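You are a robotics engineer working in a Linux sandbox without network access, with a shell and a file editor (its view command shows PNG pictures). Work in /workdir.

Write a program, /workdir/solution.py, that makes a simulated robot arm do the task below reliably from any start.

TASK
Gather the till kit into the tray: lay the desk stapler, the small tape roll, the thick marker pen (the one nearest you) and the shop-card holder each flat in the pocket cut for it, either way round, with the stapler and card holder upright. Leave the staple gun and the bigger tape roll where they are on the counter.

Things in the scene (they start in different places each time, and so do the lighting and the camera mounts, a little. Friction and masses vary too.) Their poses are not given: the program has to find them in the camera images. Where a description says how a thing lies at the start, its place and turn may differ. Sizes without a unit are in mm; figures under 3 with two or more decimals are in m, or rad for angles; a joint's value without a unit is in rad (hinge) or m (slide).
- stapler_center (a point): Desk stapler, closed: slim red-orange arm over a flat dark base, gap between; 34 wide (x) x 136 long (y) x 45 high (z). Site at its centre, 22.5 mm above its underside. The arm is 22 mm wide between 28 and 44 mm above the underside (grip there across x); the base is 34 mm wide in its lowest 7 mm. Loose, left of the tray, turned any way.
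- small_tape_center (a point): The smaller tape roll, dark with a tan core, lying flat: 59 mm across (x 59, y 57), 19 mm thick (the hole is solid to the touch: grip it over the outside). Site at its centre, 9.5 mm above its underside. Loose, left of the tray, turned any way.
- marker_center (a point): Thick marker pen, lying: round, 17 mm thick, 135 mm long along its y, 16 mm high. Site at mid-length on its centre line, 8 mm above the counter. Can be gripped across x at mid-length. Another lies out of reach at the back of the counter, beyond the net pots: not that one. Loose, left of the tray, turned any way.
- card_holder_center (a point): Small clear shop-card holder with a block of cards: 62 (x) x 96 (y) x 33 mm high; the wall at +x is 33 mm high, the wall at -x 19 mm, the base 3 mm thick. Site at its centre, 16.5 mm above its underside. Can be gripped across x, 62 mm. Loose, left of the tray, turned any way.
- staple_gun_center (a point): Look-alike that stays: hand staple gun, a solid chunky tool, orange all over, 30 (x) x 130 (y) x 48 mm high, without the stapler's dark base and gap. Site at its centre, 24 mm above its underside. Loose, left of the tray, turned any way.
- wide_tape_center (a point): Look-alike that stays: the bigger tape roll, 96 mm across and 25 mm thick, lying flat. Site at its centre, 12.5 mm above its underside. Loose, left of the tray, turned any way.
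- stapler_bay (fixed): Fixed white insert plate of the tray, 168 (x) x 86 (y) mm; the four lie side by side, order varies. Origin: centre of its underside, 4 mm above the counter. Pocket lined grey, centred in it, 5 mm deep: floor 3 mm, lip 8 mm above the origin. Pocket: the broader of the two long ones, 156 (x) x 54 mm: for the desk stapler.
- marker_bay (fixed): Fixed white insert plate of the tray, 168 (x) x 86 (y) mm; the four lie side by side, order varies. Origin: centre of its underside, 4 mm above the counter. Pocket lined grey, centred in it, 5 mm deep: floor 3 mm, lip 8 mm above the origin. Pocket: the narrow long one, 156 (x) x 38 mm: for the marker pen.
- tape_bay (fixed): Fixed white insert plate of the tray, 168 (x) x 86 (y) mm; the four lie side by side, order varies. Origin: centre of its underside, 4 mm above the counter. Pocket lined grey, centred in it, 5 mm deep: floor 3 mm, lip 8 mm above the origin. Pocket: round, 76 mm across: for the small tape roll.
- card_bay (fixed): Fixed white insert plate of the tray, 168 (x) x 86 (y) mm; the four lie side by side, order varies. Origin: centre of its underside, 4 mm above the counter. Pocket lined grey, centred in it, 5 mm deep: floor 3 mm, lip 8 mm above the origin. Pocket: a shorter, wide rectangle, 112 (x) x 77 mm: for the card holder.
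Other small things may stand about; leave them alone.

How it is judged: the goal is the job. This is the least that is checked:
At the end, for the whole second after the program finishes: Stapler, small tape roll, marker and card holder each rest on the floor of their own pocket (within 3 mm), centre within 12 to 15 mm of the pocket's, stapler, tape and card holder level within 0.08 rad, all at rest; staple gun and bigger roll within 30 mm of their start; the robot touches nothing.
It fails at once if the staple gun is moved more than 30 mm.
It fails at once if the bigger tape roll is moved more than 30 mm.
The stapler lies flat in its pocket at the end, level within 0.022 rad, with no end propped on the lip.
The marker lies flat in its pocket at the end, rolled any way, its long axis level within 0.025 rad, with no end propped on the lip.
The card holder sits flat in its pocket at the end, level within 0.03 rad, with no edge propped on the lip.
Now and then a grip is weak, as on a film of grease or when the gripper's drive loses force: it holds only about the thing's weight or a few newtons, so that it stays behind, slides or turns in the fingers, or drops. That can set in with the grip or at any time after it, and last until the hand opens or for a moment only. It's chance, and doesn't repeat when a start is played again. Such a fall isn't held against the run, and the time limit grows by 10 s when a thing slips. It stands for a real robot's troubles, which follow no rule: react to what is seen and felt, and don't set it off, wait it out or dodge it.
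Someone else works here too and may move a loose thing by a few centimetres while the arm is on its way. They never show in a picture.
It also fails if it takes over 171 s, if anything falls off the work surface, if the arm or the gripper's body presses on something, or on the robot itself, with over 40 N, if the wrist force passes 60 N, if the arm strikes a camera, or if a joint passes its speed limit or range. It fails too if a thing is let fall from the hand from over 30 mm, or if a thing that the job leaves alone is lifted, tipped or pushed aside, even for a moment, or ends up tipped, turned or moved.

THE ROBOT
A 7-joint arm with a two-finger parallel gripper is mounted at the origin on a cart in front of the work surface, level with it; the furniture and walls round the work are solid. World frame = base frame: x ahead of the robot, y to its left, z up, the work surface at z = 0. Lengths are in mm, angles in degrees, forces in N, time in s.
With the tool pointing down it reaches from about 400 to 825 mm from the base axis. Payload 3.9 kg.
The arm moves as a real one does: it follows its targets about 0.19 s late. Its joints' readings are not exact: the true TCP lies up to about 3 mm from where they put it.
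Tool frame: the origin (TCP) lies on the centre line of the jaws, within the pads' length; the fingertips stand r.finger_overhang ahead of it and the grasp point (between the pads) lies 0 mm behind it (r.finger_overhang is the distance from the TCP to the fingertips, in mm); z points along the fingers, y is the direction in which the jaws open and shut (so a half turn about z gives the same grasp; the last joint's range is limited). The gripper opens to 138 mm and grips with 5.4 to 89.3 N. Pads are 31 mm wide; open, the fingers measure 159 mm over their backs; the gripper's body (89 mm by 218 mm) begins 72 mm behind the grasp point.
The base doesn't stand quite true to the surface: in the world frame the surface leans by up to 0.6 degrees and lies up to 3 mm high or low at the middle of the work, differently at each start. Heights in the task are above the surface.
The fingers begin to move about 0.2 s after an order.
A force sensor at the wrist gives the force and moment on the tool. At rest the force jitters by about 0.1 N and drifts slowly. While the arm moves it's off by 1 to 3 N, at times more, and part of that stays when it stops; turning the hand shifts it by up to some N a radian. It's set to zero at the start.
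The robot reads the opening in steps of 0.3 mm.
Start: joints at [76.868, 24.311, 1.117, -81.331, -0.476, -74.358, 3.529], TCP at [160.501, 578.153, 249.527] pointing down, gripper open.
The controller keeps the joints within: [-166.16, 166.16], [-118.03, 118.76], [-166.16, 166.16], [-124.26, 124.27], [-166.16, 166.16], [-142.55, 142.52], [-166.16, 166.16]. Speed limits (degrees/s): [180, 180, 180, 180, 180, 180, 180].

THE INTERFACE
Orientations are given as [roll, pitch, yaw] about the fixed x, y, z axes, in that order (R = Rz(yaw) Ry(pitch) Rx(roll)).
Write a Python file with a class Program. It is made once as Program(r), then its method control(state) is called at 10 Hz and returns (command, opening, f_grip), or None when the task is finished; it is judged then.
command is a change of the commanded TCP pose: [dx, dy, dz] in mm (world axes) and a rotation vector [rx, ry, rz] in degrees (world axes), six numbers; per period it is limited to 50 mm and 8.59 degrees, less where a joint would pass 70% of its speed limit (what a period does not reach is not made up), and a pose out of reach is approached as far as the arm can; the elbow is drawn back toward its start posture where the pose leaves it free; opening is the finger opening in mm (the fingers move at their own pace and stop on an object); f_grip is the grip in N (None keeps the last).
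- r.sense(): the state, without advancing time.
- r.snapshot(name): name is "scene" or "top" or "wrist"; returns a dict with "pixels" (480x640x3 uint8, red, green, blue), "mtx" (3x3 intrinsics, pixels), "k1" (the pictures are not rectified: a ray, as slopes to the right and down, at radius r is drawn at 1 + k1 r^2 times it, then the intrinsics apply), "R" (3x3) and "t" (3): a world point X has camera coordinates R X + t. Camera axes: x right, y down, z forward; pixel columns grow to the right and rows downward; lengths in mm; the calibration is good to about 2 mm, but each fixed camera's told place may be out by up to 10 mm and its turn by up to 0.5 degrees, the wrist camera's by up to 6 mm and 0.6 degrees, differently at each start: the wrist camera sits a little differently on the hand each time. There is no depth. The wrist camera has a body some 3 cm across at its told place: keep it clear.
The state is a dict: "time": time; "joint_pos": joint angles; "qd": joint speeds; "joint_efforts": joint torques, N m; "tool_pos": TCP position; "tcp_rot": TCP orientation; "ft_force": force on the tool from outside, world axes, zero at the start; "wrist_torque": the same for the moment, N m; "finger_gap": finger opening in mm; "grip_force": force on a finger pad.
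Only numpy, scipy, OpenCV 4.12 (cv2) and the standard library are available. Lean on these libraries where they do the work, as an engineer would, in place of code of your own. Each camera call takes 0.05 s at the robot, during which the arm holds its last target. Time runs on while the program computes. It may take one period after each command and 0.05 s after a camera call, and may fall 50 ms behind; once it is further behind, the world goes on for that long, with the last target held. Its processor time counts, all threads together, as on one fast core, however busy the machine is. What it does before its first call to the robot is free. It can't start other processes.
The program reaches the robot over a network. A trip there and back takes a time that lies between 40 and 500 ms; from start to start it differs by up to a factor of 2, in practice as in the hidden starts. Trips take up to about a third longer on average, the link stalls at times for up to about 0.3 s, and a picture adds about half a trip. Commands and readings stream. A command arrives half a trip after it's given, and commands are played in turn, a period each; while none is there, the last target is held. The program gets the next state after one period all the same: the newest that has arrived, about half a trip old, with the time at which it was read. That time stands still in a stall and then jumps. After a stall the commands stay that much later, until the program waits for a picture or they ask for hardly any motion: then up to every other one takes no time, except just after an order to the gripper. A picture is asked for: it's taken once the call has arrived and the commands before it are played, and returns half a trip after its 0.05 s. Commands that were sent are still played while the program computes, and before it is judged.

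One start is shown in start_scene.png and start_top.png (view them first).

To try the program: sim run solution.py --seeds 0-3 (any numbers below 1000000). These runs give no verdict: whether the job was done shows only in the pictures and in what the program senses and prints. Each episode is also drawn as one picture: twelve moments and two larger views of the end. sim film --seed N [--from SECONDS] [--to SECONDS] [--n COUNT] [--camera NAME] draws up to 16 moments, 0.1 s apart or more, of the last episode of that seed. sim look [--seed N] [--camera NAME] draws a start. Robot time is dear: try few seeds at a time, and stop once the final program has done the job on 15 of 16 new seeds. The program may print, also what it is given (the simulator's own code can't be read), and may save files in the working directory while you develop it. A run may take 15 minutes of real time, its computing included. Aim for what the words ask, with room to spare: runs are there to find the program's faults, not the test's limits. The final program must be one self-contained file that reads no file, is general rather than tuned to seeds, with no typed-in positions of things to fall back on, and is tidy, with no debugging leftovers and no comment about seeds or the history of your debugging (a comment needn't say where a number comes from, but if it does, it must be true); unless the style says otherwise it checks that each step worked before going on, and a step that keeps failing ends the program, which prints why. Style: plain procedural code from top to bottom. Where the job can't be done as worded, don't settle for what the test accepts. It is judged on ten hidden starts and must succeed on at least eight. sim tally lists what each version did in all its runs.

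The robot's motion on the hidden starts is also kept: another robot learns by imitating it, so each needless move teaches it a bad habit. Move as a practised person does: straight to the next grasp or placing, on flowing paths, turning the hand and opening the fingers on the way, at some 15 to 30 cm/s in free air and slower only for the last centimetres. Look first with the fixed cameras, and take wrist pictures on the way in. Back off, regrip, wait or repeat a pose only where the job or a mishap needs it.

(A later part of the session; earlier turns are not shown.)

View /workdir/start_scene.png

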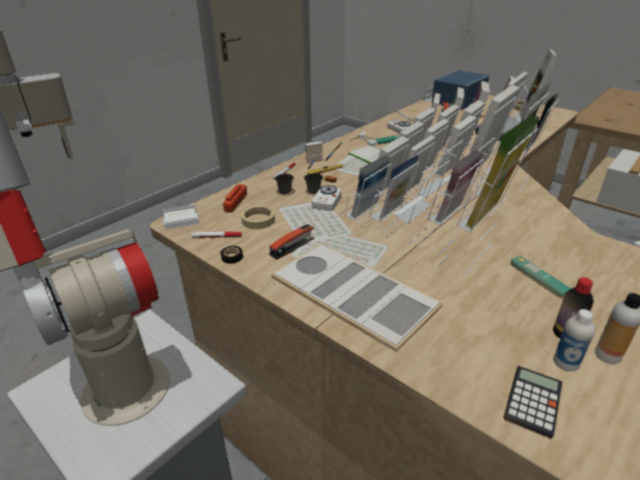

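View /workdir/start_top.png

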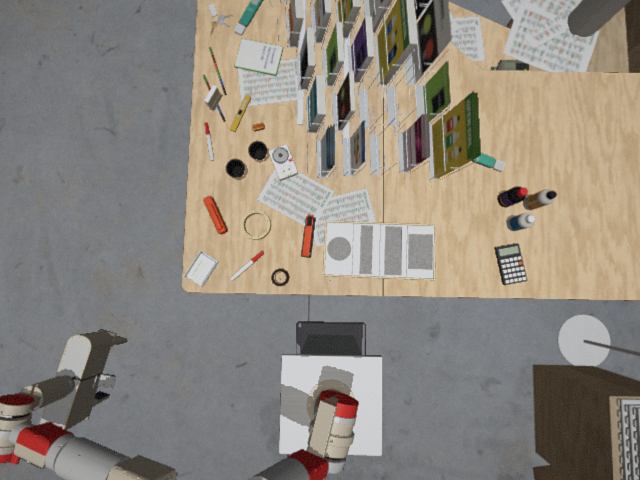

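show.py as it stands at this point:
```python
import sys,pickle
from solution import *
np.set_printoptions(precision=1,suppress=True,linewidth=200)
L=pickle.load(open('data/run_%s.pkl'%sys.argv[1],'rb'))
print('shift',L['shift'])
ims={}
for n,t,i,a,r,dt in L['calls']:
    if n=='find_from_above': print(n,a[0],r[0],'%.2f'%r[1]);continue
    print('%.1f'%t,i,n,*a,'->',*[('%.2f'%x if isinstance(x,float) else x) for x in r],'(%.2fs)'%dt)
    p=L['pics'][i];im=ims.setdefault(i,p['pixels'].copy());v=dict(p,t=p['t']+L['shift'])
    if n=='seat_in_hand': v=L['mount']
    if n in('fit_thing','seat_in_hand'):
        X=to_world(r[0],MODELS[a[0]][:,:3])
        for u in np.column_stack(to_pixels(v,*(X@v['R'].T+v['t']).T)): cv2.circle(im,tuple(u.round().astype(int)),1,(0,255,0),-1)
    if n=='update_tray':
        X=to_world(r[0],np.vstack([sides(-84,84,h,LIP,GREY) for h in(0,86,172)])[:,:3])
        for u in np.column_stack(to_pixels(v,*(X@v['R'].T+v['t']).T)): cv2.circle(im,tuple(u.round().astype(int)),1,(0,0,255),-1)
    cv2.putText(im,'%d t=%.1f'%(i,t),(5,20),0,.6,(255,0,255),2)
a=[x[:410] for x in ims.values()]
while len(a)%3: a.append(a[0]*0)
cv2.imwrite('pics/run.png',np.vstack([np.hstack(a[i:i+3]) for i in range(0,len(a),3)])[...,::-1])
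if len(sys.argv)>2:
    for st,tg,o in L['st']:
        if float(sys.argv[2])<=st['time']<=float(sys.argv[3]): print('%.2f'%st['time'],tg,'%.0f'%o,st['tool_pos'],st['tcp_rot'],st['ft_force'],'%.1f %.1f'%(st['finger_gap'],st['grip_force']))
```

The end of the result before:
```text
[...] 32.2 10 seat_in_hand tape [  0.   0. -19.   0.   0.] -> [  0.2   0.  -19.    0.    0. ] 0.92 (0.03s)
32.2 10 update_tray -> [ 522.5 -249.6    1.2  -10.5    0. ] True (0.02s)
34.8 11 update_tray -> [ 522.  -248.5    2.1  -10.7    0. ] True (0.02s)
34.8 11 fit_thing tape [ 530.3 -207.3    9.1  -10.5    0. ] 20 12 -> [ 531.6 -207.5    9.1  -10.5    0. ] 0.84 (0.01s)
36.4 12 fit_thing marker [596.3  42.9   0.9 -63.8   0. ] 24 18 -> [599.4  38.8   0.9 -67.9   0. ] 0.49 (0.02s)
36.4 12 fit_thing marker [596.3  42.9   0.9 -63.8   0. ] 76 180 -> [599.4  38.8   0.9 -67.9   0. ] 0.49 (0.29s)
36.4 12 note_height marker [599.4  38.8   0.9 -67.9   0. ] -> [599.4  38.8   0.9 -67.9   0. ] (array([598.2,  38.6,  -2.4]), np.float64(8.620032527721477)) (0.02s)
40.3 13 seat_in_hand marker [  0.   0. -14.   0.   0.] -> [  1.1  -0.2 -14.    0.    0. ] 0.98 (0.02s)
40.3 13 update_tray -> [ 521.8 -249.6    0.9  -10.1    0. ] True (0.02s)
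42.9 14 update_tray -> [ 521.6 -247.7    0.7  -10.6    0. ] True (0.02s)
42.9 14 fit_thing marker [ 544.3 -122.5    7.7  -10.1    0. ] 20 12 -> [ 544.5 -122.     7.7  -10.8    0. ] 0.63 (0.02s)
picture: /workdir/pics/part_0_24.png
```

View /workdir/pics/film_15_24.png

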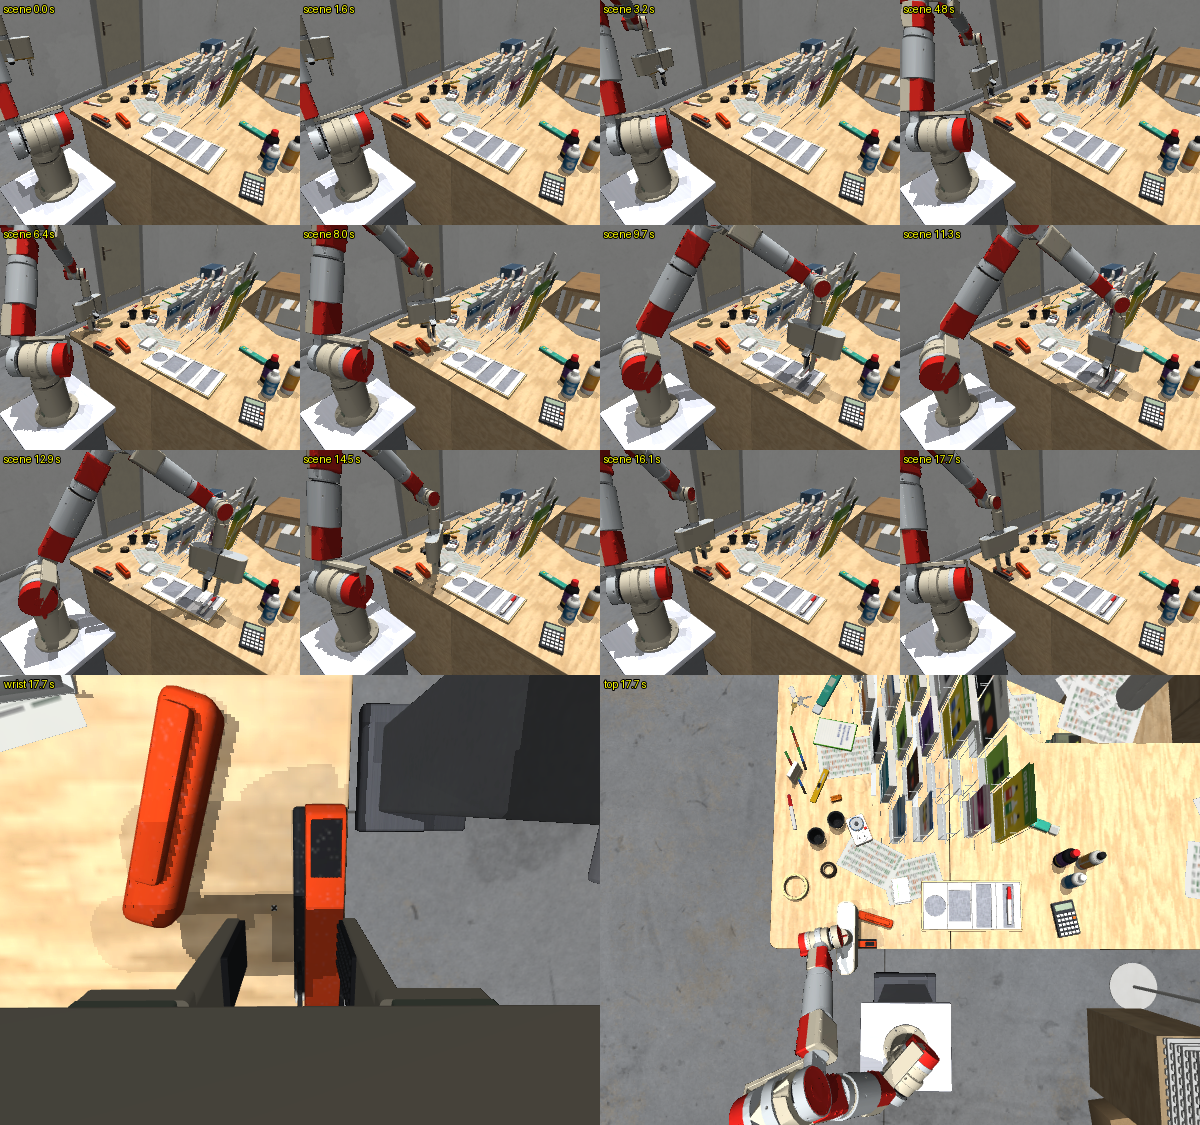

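View /workdir/pics/r553.07.png

View /workdir/pics/r510.19.png

```bash
cd /workdir; python3 show.py 533.56 4.8 7.2 | grep -E '^[0-9]+\.[0-9][0-9] '; echo; python3 show.py 553.07 31.5 33.3 | grep -E '^[0-9]+\.[0-9][0-9] '; echo;python3 show.py 510.19 5.6 7.8 | grep -E '^[0-9]+\.[0-9][0-9] '; echo;python3 show.py 510.19 9.2 11 | grep -E '^[0-9]+\.[0-9][0-9] '
```

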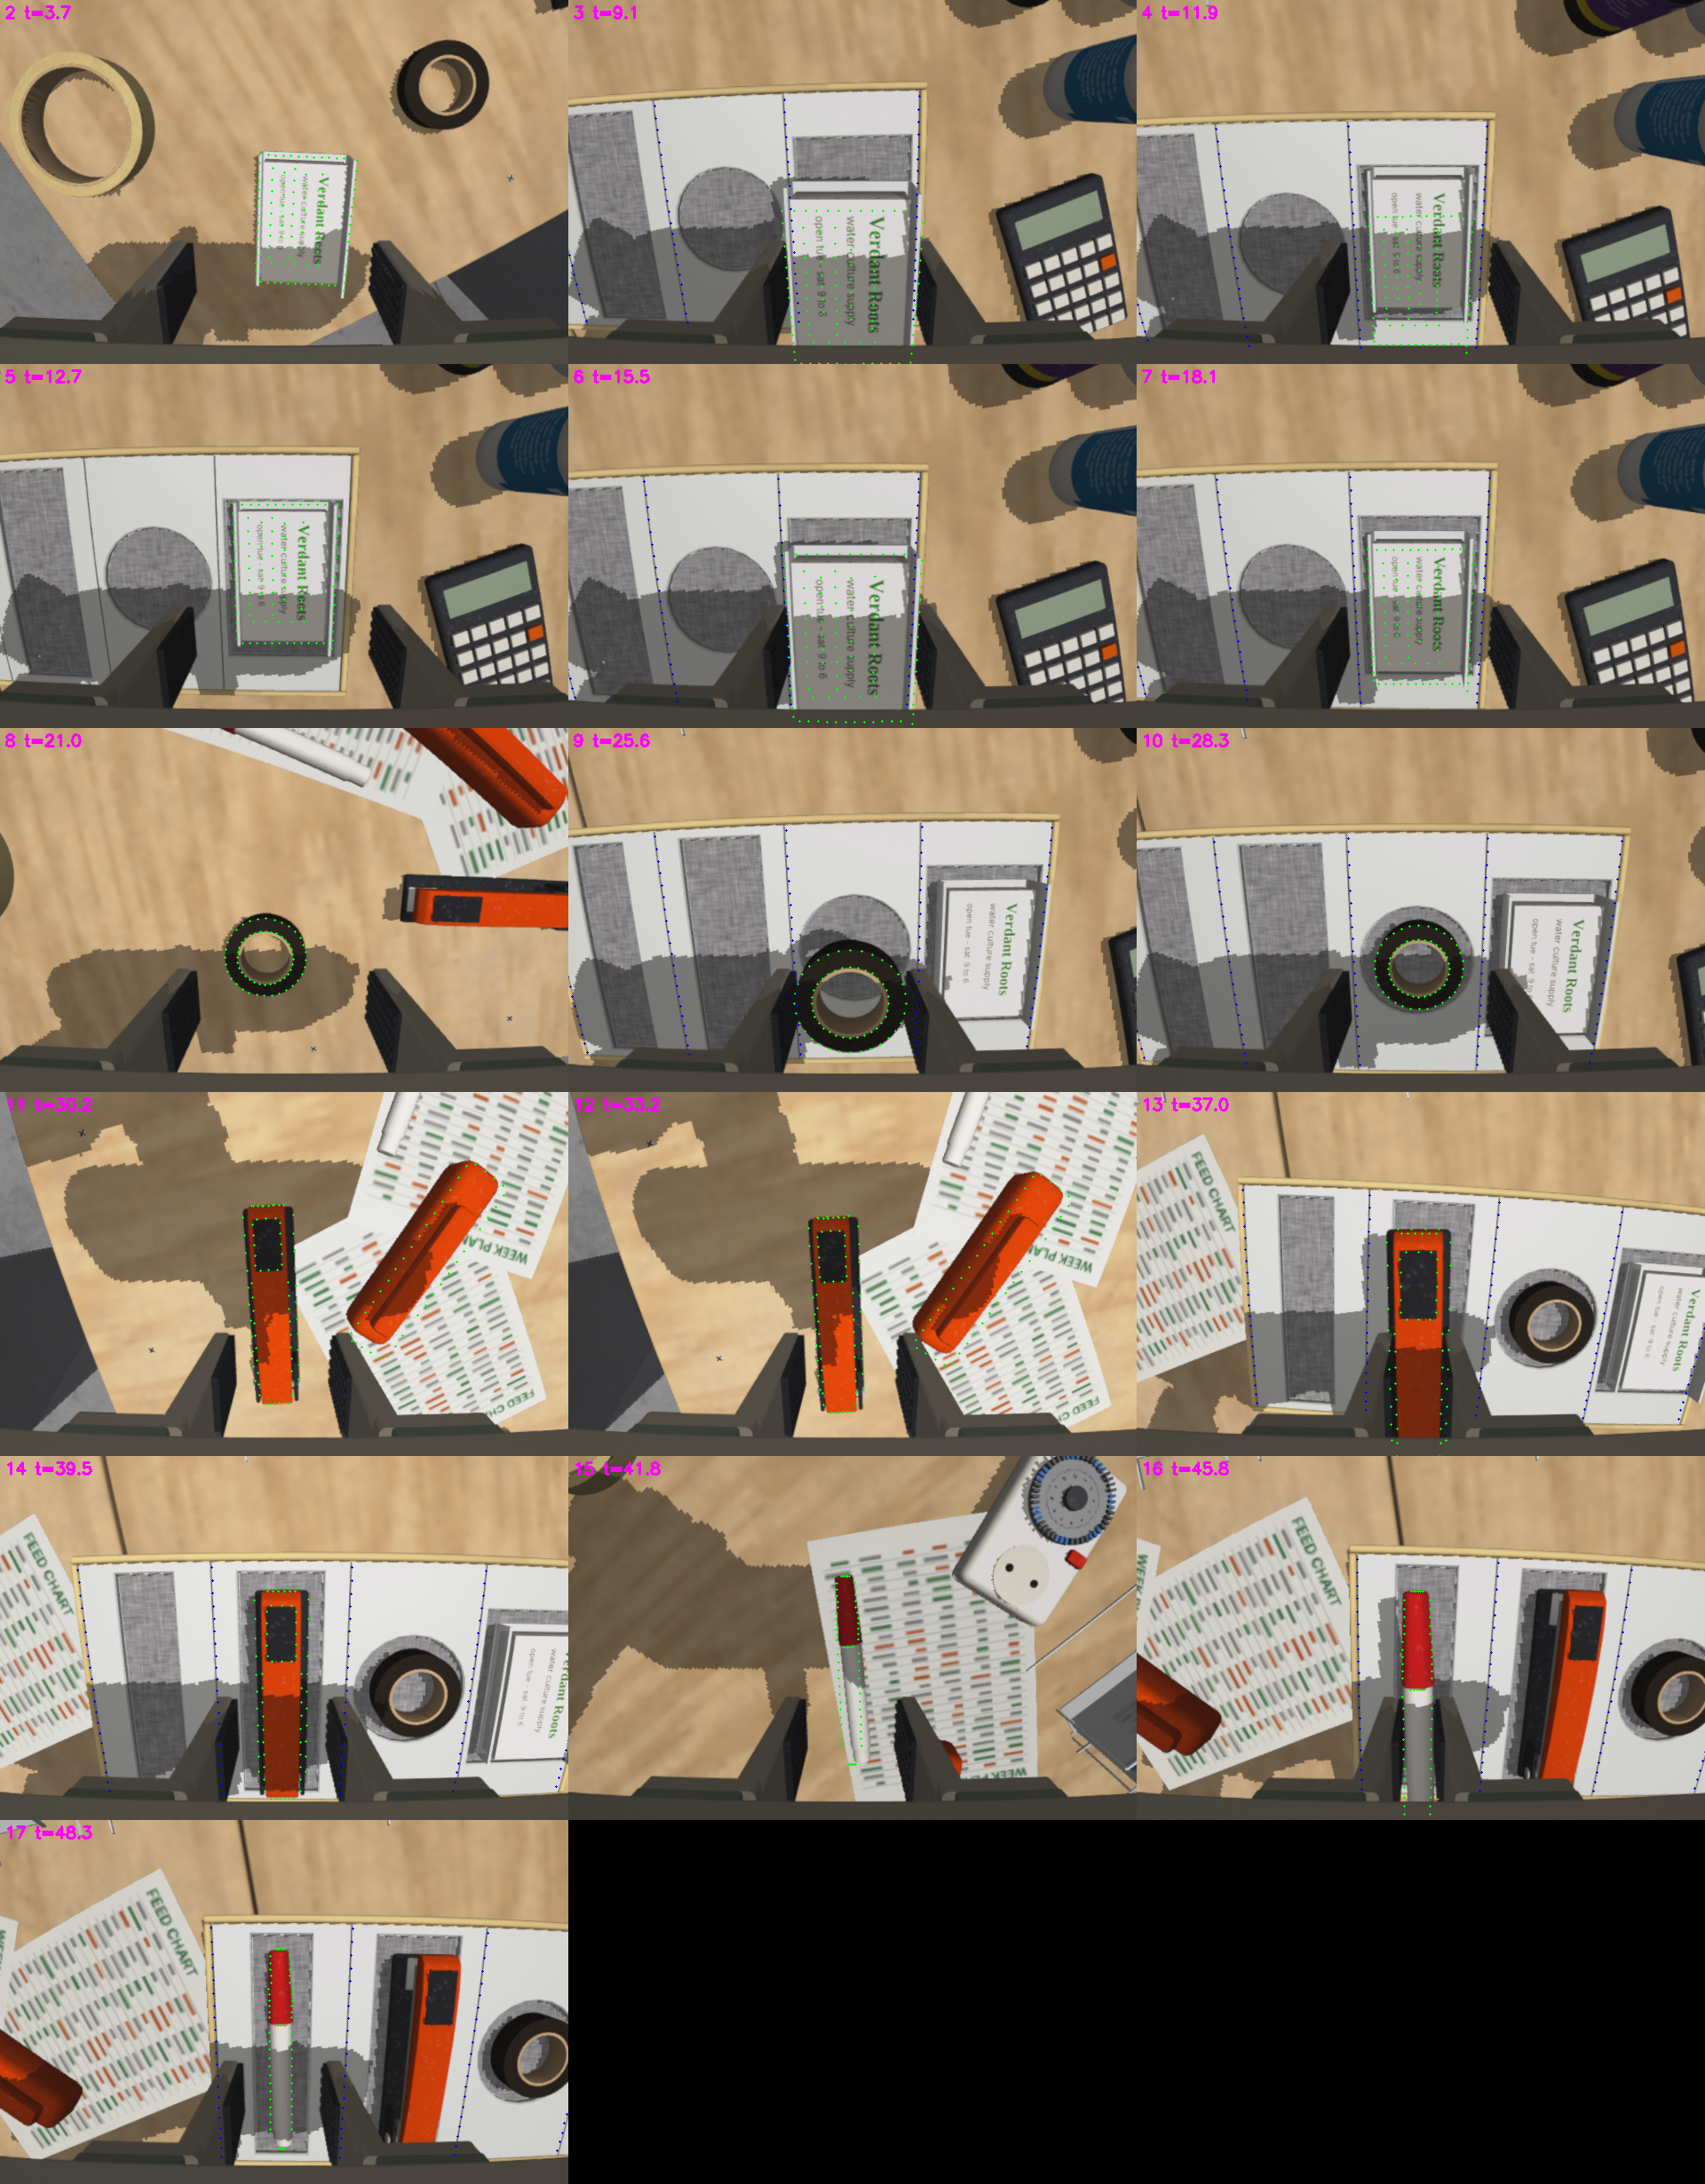

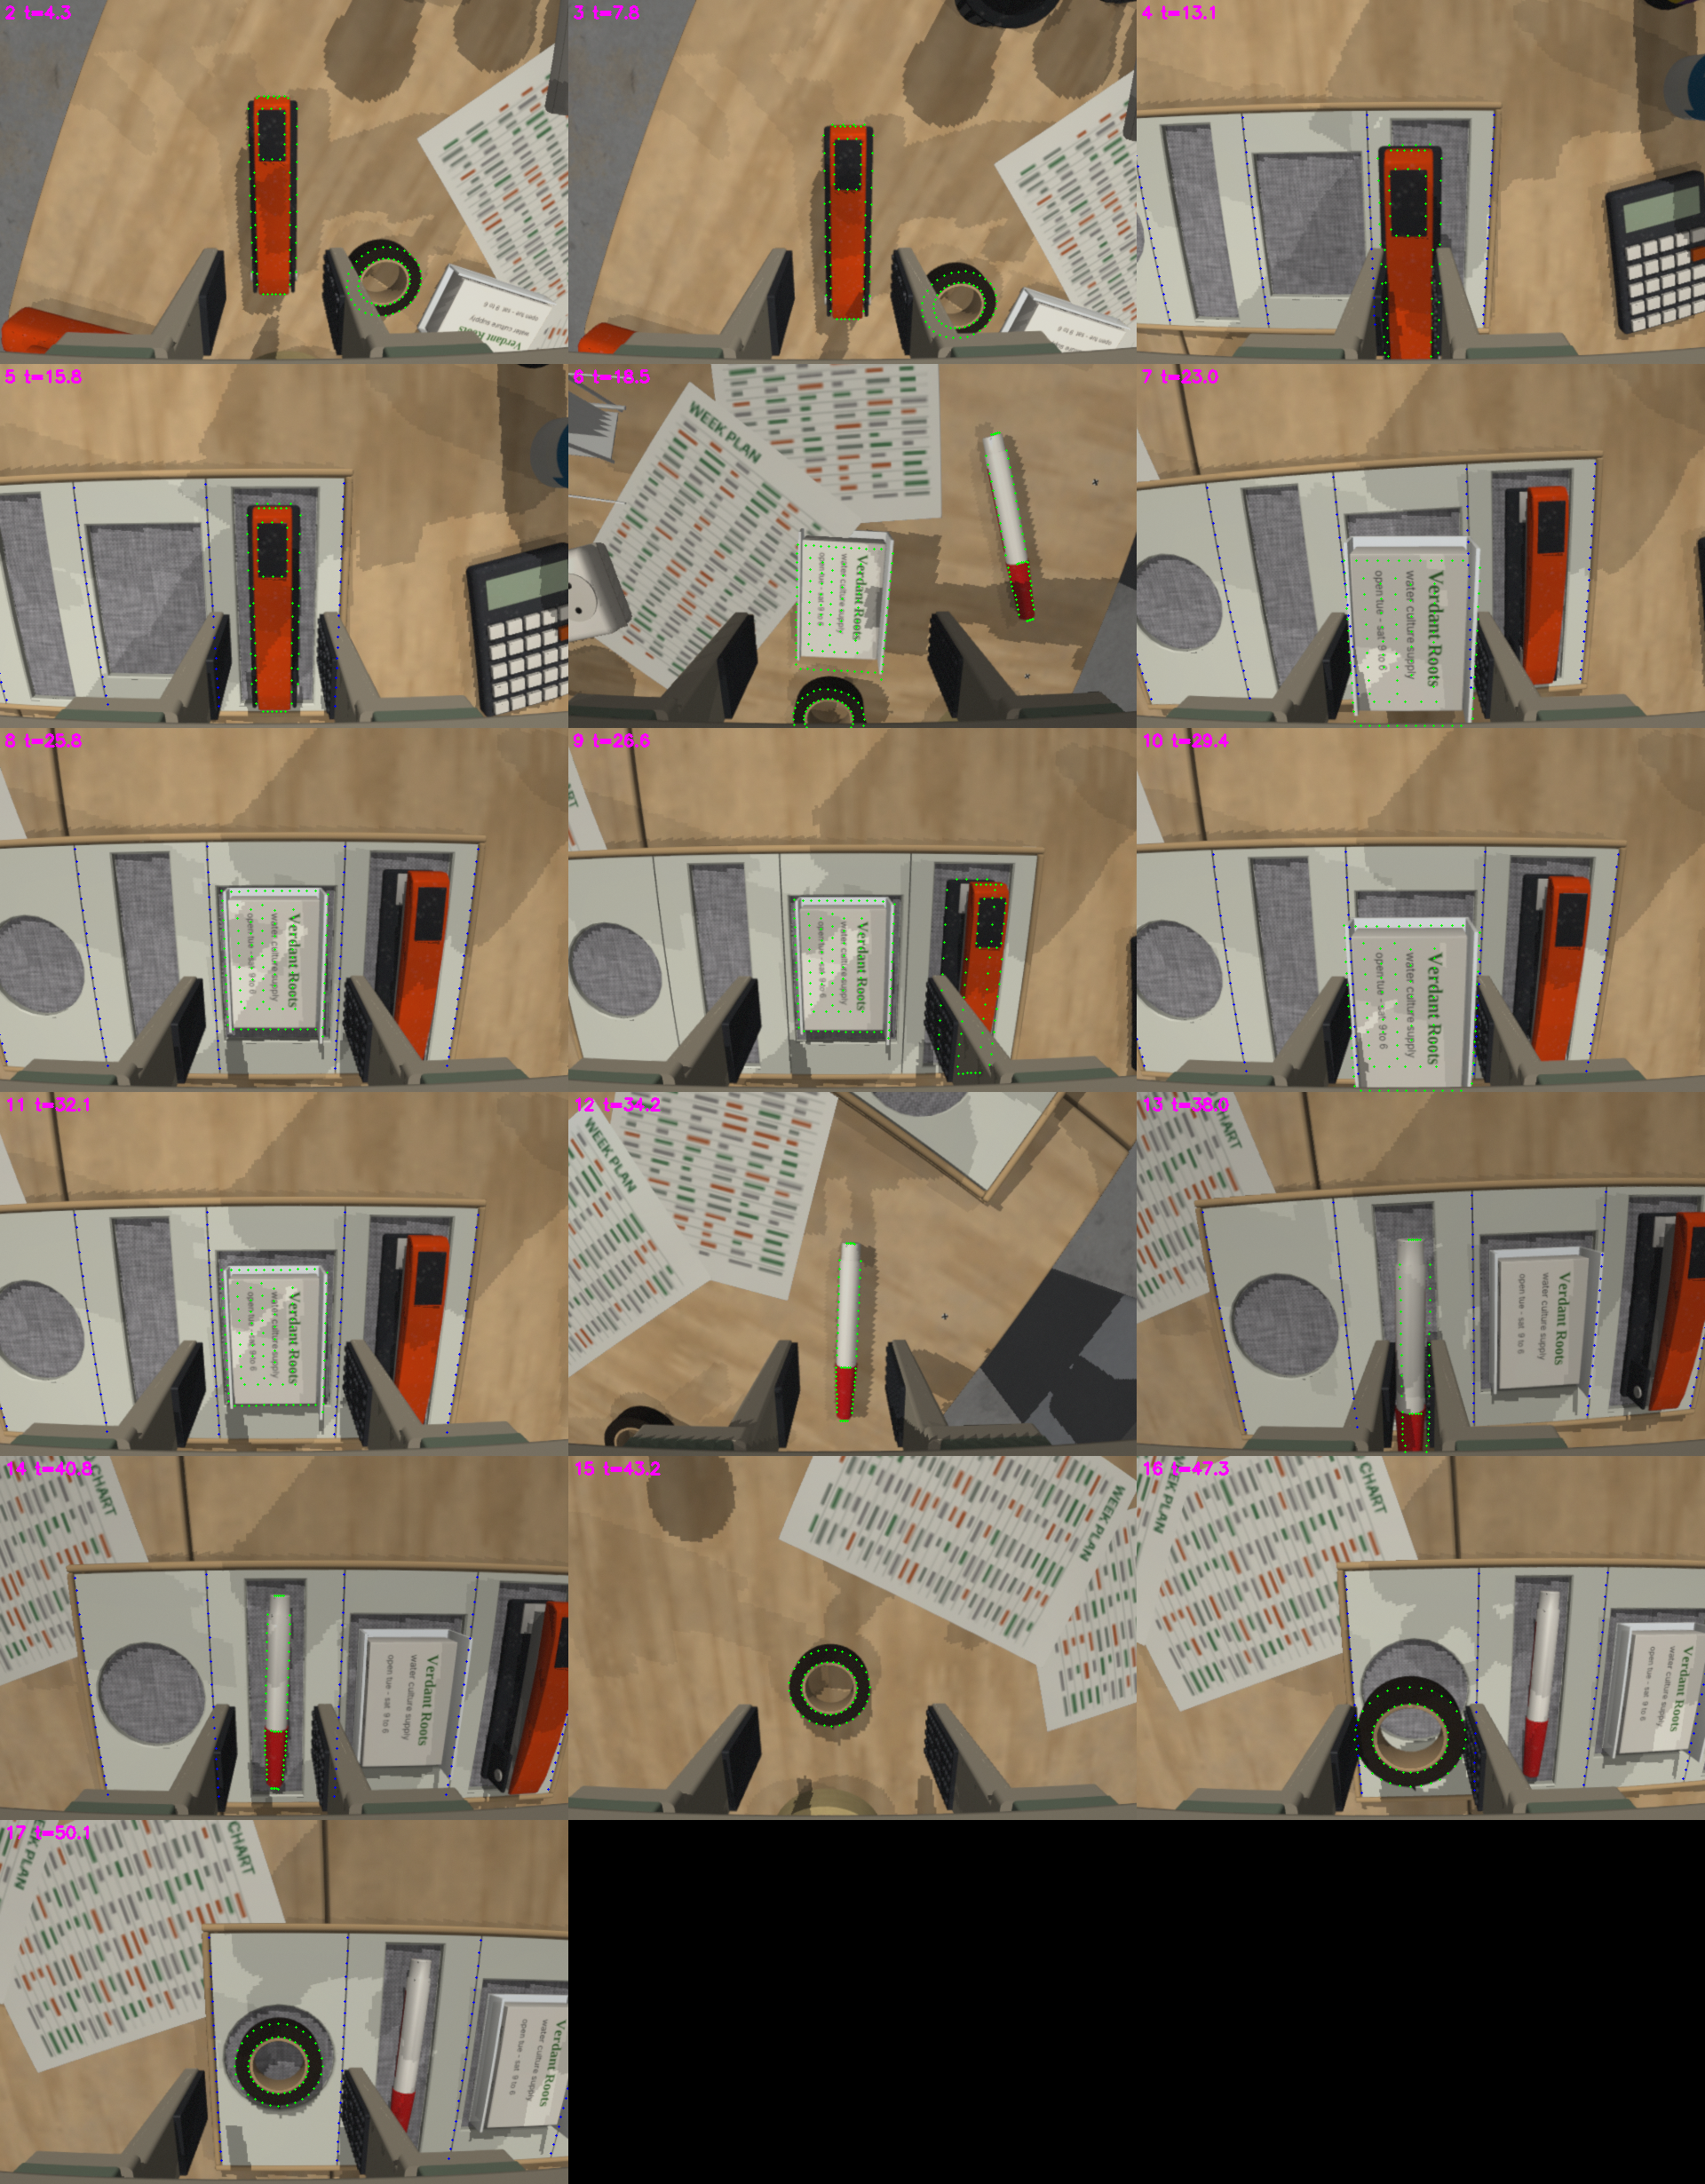

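```text
4.80 [400.9 392.3  30.3 108.3] 52 [400.6 392.6  44.1] [-179.9    0.   108.4] [ 0.1  0.5 -0.6] 51.8 0.0
4.90 [400.9 392.3  30.3 108.3] 0 [400.7 392.4  37.4] [-180.     0.   108.3] [-0.2  0.5 -0.8] 51.8 0.0
5.00 [400.9 392.3  30.3 108.3] 0 [400.8 392.3  33.5] [-180.     0.   108.3] [-0.   0.1 -1.2] 51.8 0.0
5.10 [400.9 392.3  30.3 108.3] 0 [400.9 392.3  31.6] [-180.    -0.   108.3] [-0.1  0.5 -0.6] 51.8 0.0
5.20 [400.9 392.3  30.3 108.3] 0 [400.9 392.4  30.9] [180.   -0.  108.3] [ 0.2  0.4 -0.1] 51.8 0.0
5.30 [400.9 392.3  30.3 108.3] 0 [400.9 392.4  30.6] [180.   -0.  108.3] [0.1 0.5 0. ] 42.9 0.0
5.40 [400.9 392.3  31.6 108.3] 0 [400.7 392.1  30.5] [-180.     0.   108.2] [ 1.  -0.3 -0.5] 21.4 15.0
5.50 [400.9 392.3  36.9 108.3] 0 [400.7 392.2  30.5] [-180.     0.   108.2] [0.  0.3 0.9] 21.4 15.0
5.60 [400.9 392.3  47.4 108.3] 0 [400.6 392.2  30.5] [-180.    -0.   108.3] [-0.4  0.4  1.5] 21.4 15.0
5.70 [400.9 392.3  61.9 108.3] 0 [400.7 392.2  30.5] [180.   -0.  108.3] [-0.   0.5  0.8] 21.4 15.0
5.80 [401.1 390.4  76.6 108. ] 0 [400.3 391.7  30.5] [-179.9    0.   108.3] [ 0.4  1.4 -0.4] 21.4 15.0
5.90 [402.1 382.3  87.7 106.8] 0 [396.8 387.9  31.9] [-179.2    0.4  108.3] [-2.   1.5 -3. ] 21.4 15.0
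6.00 [404.3 365.6  93.8 104.2] 0 [395.6 385.9  42.4] [-178.9    0.6  108.3] [-1.8 -0.5 -3.3] 21.4 15.0
6.10 [403.6 367.3  93.3 104.5] 52 [398.7 388.5  58. ] [-179.5    0.3  108.2] [-0.4 -0.5 -1.2] 11.5 0.0
6.20 [401.4 372.3  91.9 105.6] 52 [401.7 390.1  73.4] [179.8  -0.1 107.9] [ 0.8  1.4 -0.2] 1.3 0.0
6.29 [398.5 379.1  89.9 107. ] 52 [399.7 384.9  84.5] [179.9  -0.  107.1] [-1.1 -0.4 -0.9] 0.3 0.0
6.40 [396.3 384.2  88.5 108. ] 52 [404.  377.8  93.4] [179.6  -0.2 105.7] [ 0.7 -1.1  0.9] 0.3 0.0
6.50 [395.6 385.9  88.  108.3] 52 [408.5 370.7  94. ] [179.5  -0.2 104.8] [ 1.9  0.1 -0.3] 9.6 0.0
6.58 [395.8 386.3  87.2 108.3] 52 [407.6 367.8  93.8] [179.8   0.1 104.6] [ 0.3 -0.2  1.6] 27.8 0.0
6.93 [396.3 387.2  83.6 108. ] 52 [393.2 385.7  89.2] [180.   -0.  108.3] [ 0.1  0.3 -0.4] 51.8 0.0
7.04 [397.  388.5  75.6 107.7] 52 [394.6 384.4  88. ] [-180.     0.   108.2] [ 0.4 -0.2 -0.6] 51.8 0.0
7.14 [397.5 389.4  63.8 107.4] 52 [395.3 383.3  87.1] [-179.9    0.1  108.1] [-0.2  0.2  0.2] 51.8 0.0

31.52 [491.2  27.7  33.4  79.7] 0 [491.4  31.7  39.4] [-179.9   -0.2   80.1] [-0.1  0.6 -0.5] 47.4 0.0
31.62 [491.2  27.7  33.4  79.7] 0 [491.4  32.2  36.1] [-180.    -0.1   80.1] [-0.3  0.3 -0.7] 47.4 0.0
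31.72 [491.2  27.7  33.4  79.7] 0 [491.1  31.7  34.4] [-180.    -0.1   80.1] [0.1 0.4 0.1] 47.4 0.0
31.81 [491.2  27.7  33.4  79.7] 0 [490.4  30.4  33.5] [-179.9   -0.    80. ] [0.9 0.  0. ] 47.4 0.0
31.92 [491.2  27.7  33.4  79.7] 0 [489.5  28.8  32.9] [-179.9    0.    79.8] [-0.1  0.2  0.2] 36.2 0.0
32.01 [491.2  27.7  34.7  79.7] 0 [489.7  28.2  32.6] [-179.9   -0.    79.8] [-0.1  1.6  1.9] 21.4 15.0
32.12 [491.2  27.7  39.7  79.7] 0 [489.7  28.2  32.6] [180.   -0.   79.8] [0.2 0.9 3.2] 21.4 15.0
32.22 [491.2  27.7  49.7  79.7] 0 [489.7  28.1  32.5] [-180.    -0.    79.8] [-0.1  0.9  0.8] 21.4 15.0
32.32 [491.2  27.7  63.5  79.7] 0 [489.7  28.   32.7] [-179.9   -0.    79.7] [-0.4  0.7 -2.1] 21.4 15.0
32.41 [491.6  26.   77.5  79.2] 0 [489.7  27.7  33.7] [-179.8    0.    79.7] [ 0.1  0.4 -2.1] 21.4 15.0
32.51 [493.   19.1  88.1  77. ] 0 [489.6  27.5  37.2] [-179.6    0.1   79.7] [-0.1  0.3 -3.8] 21.4 15.0
32.61 [496.1   4.6  93.9  72.3] 0 [489.7  26.7  47.4] [-179.6    0.1   79.6] [ 1.1  1.  -4.2] 21.4 15.0
32.72 [495.5   6.5  93.4  73. ] 49 [490.4  25.9  62.7] [-179.7    0.1   79.3] [0.5 0.7 1.3] 5.8 0.0
32.82 [493.9  12.   92.   74.8] 49 [491.3  24.7  75.4] [-179.8    0.1   78.6] [1.1 0.1 1. ] 0.6 0.0
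32.92 [491.8  19.4  90.   77.2] 49 [493.5  19.3  85.4] [-179.9    0.    76.3] [ 0.2  1.  -0.1] 0.3 0.0
33.02 [490.2  24.9  88.5  79.1] 49 [495.6   8.6  90.6] [179.9   0.   74. ] [ 1.8 -0.6  1.6] 0.3 0.0
33.12 [489.7  26.7  88.   79.7] 49 [495.1   0.3  92.1] [179.8   0.2  72.9] [ 0.3 -0.6  0.8] 11.5 0.0
33.22 [489.7  26.8  87.1  79.7] 49 [492.5   4.7  92.4] [-179.8    0.3   73.9] [-2.7 -0.5  0.4] 36.5 0.0

5.60 [567.9 332.   31.7  26.9] 52 [570.1 331.7  58.2] [-180.    -0.3   26.7] [-0.9 -0.3 -0.7] 51.8 0.0
5.70 [567.9 332.   31.4  26.9] 52 [573.9 332.9  49.7] [-180.    -0.7   26.7] [ 1.1 -0.1  1. ] 51.8 0.0
5.80 [567.9 332.   31.4  26.9] 0 [571.5 331.2  41.4] [-180.    -0.3   26.7] [-0.9 -0.6 -0.3] 51.8 0.0
5.89 [567.9 332.   31.4  26.9] 0 [569.1 330.1  36.6] [-180.     0.1   26.7] [-1.3  0.2 -0.3] 51.8 0.0
5.98 [567.9 332.   31.4  26.9] 0 [568.7 330.8  34. ] [-180.     0.1   26.8] [-0.3  0.2 -0.1] 51.8 0.0
6.10 [567.9 332.   31.4  26.9] 0 [568.1 331.8  32.5] [-180.     0.    26.9] [-1.4  0.2 -0.3] 51.8 0.0
6.20 [567.9 332.   31.4  26.9] 0 [567.6 332.5  31.8] [-180.     0.    26.9] [-0.8  0.5  0.1] 49.0 0.0
6.29 [567.9 332.   31.4  26.9] 0 [567.1 333.   31.2] [180.   0.  27.] [-0.7 -0.   0.4] 29.1 0.0
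6.40 [567.9 332.   32.8  26.9] 0 [567.1 333.1  31.1] [180.    0.1  26.9] [-1.3 -0.3  3.5] 21.4 15.0
6.49 [567.9 332.   38.   26.9] 0 [567.1 333.1  31.1] [180.    0.1  26.9] [-1.8 -0.8  7.1] 21.4 15.0
6.60 [567.9 332.   48.5  26.9] 0 [567.2 333.1  29.6] [180.   0.  27.] [-0.5 -0.3 -1.3] 21.4 14.7
6.69 [567.9 332.   62.9  26.9] 0 [567.2 333.1  29.5] [180.    0.1  27. ] [-0.9 -0.6  1.5] 21.4 14.7
6.80 [567.6 329.9  77.5  26.8] 0 [567.2 333.1  29.3] [180.    0.1  27. ] [-0.6 -0.  -0.5] 21.4 14.7
6.89 [566.8 321.5  88.4  26.5] 0 [566.8 332.8  31.7] [-180.     0.1   26.9] [-0.4  0.9 -1.8] 21.4 14.7
7.00 [565.  304.1  94.2  25.7] 0 [563.9 330.5  40.5] [180.    0.5  26.9] [-0.9 -0.2 -1.5] 21.4 14.7
7.09 [562.5 279.7  95.9  24.7] 0 [562.5 329.5  52.8] [179.9   0.8  27. ] [-1.3 -0.3 -0.6] 16.3 0.0
7.19 [562.5 281.8  95.5  24.8] 52 [565.8 329.3  68.6] [180.    0.2  26.9] [ 0.4  0.3 -0.9] 1.9 0.0
7.30 [562.5 290.1  94.2  25.2] 52 [567.1 323.7  82.8] [-179.9   -0.1   26.5] [-0.6  0.8 -0.2] 0.3 0.0
7.38 [562.5 304.6  91.9  25.8] 52 [568.2 316.3  91.2] [-179.9   -0.4   26.3] [-1.9 -0.3  0.3] 0.3 0.0
7.49 [562.5 319.2  89.6  26.4] 52 [564.7 294.5  96.1] [179.9   0.   25.5] [-1.8  0.2  1.3] 0.3 0.0
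7.59 [562.5 327.5  88.3  26.8] 52 [567.1 279.6  96.2] [179.8   0.1  24.4] [ 0.9 -1.9 -0.5] 2.6 0.0
7.69 [562.5 329.5  88.   26.9] 52 [568.4 276.1  96.5] [179.6  -0.   24. ] [ 1.1 -2.6 -0.3] 23.4 0.0
7.80 [562.8 329.8  87.2  26.9] 52 [563.8 291.1  95.2] [179.9  -0.   24.8] [-2.  -2.   0.3] 47.4 0.0

9.25 [565.8 332.4  31.   27. ] 0 [565.8 332.3  35.6] [180.    0.1  27. ] [-0.6  0.5 -0.4] 51.8 0.0
9.35 [565.8 332.4  31.   27. ] 0 [565.8 332.3  33. ] [180.   0.  27.] [-0.5  0.1 -0.2] 51.8 0.0
9.45 [565.8 332.4  31.   27. ] 0 [565.9 332.3  31.9] [180.   0.  27.] [-0.8 -0.4  0.3] 51.8 0.0
9.55 [565.8 332.4  31.   27. ] 0 [566.  332.4  31.5] [180.  -0.  27.] [-0.9 -0.  -0.2] 49.9 0.0
9.65 [565.8 332.4  31.   27. ] 0 [565.9 332.4  31.2] [-180.   -0.   27.] [-1.  -0.2  0.1] 29.1 0.0
9.74 [565.8 332.4  32.3  27. ] 0 [566.  332.2  31.2] [180.   -0.   26.9] [-0.9 -0.   0.6] 21.4 15.0
9.85 [565.8 332.4  37.5  27. ] 0 [566.  332.3  31.2] [180.   -0.   26.9] [-0.8 -0.3  2. ] 21.4 15.0
9.95 [565.8 332.4  48.   27. ] 0 [566.  332.2  31.2] [180.    0.   26.9] [-1.2 -0.6  3.3] 21.4 15.0
10.04 [565.8 332.4  62.5  27. ] 0 [566.  332.2  31.2] [180.    0.   26.9] [-1.3 -0.6  4.1] 21.4 15.0
10.14 [565.6 330.4  77.1  26.9] 0 [566.  332.2  31.2] [180.    0.   26.9] [-1.6 -0.9  4.9] 21.4 15.0
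10.25 [564.8 322.1  88.1  26.6] 0 [566.  332.2  31.2] [180.    0.   26.9] [-0.1 -0.2 -0.7] 21.4 15.0
10.35 [563.1 305.   94.   25.9] 0 [560.6 329.4  35.5] [180.    0.9  26.9] [ 0.1  0.5 -4. ] 21.4 15.0
10.45 [560.7 280.7  95.8  24.8] 0 [559.9 328.7  49. ] [179.9   1.   27. ] [-1.1 -0.4 -3.4] 21.4 15.0
10.53 [558.  253.6  96.   23.7] 0 [564.5 331.2  63.4] [-180.     0.1   26.9] [-0.4  0.7 -3. ] 21.4 15.0
10.64 [555.2 226.1  96.   22.6] 0 [564.6 326.2  79.2] [-180.    -0.1   26.8] [-1.4  0.4 -1.7] 21.4 15.0
10.74 [552.5 198.7  96.   21.4] 0 [565.9 316.8  91. ] [-179.9   -0.4   26.5] [-1.8  0.4  1.5] 21.4 15.0
10.85 [549.8 171.2  96.   20.3] 0 [563.6 294.5  95.7] [-179.9   -0.3   25.6] [-0.5 -0.3  0.3] 21.4 15.0
10.95 [547.  143.8  96.   19.1] 0 [559.4 266.7  96.9] [180.    0.2  24.4] [ 0.6 -0.8 -2.5] 21.4 15.0
```

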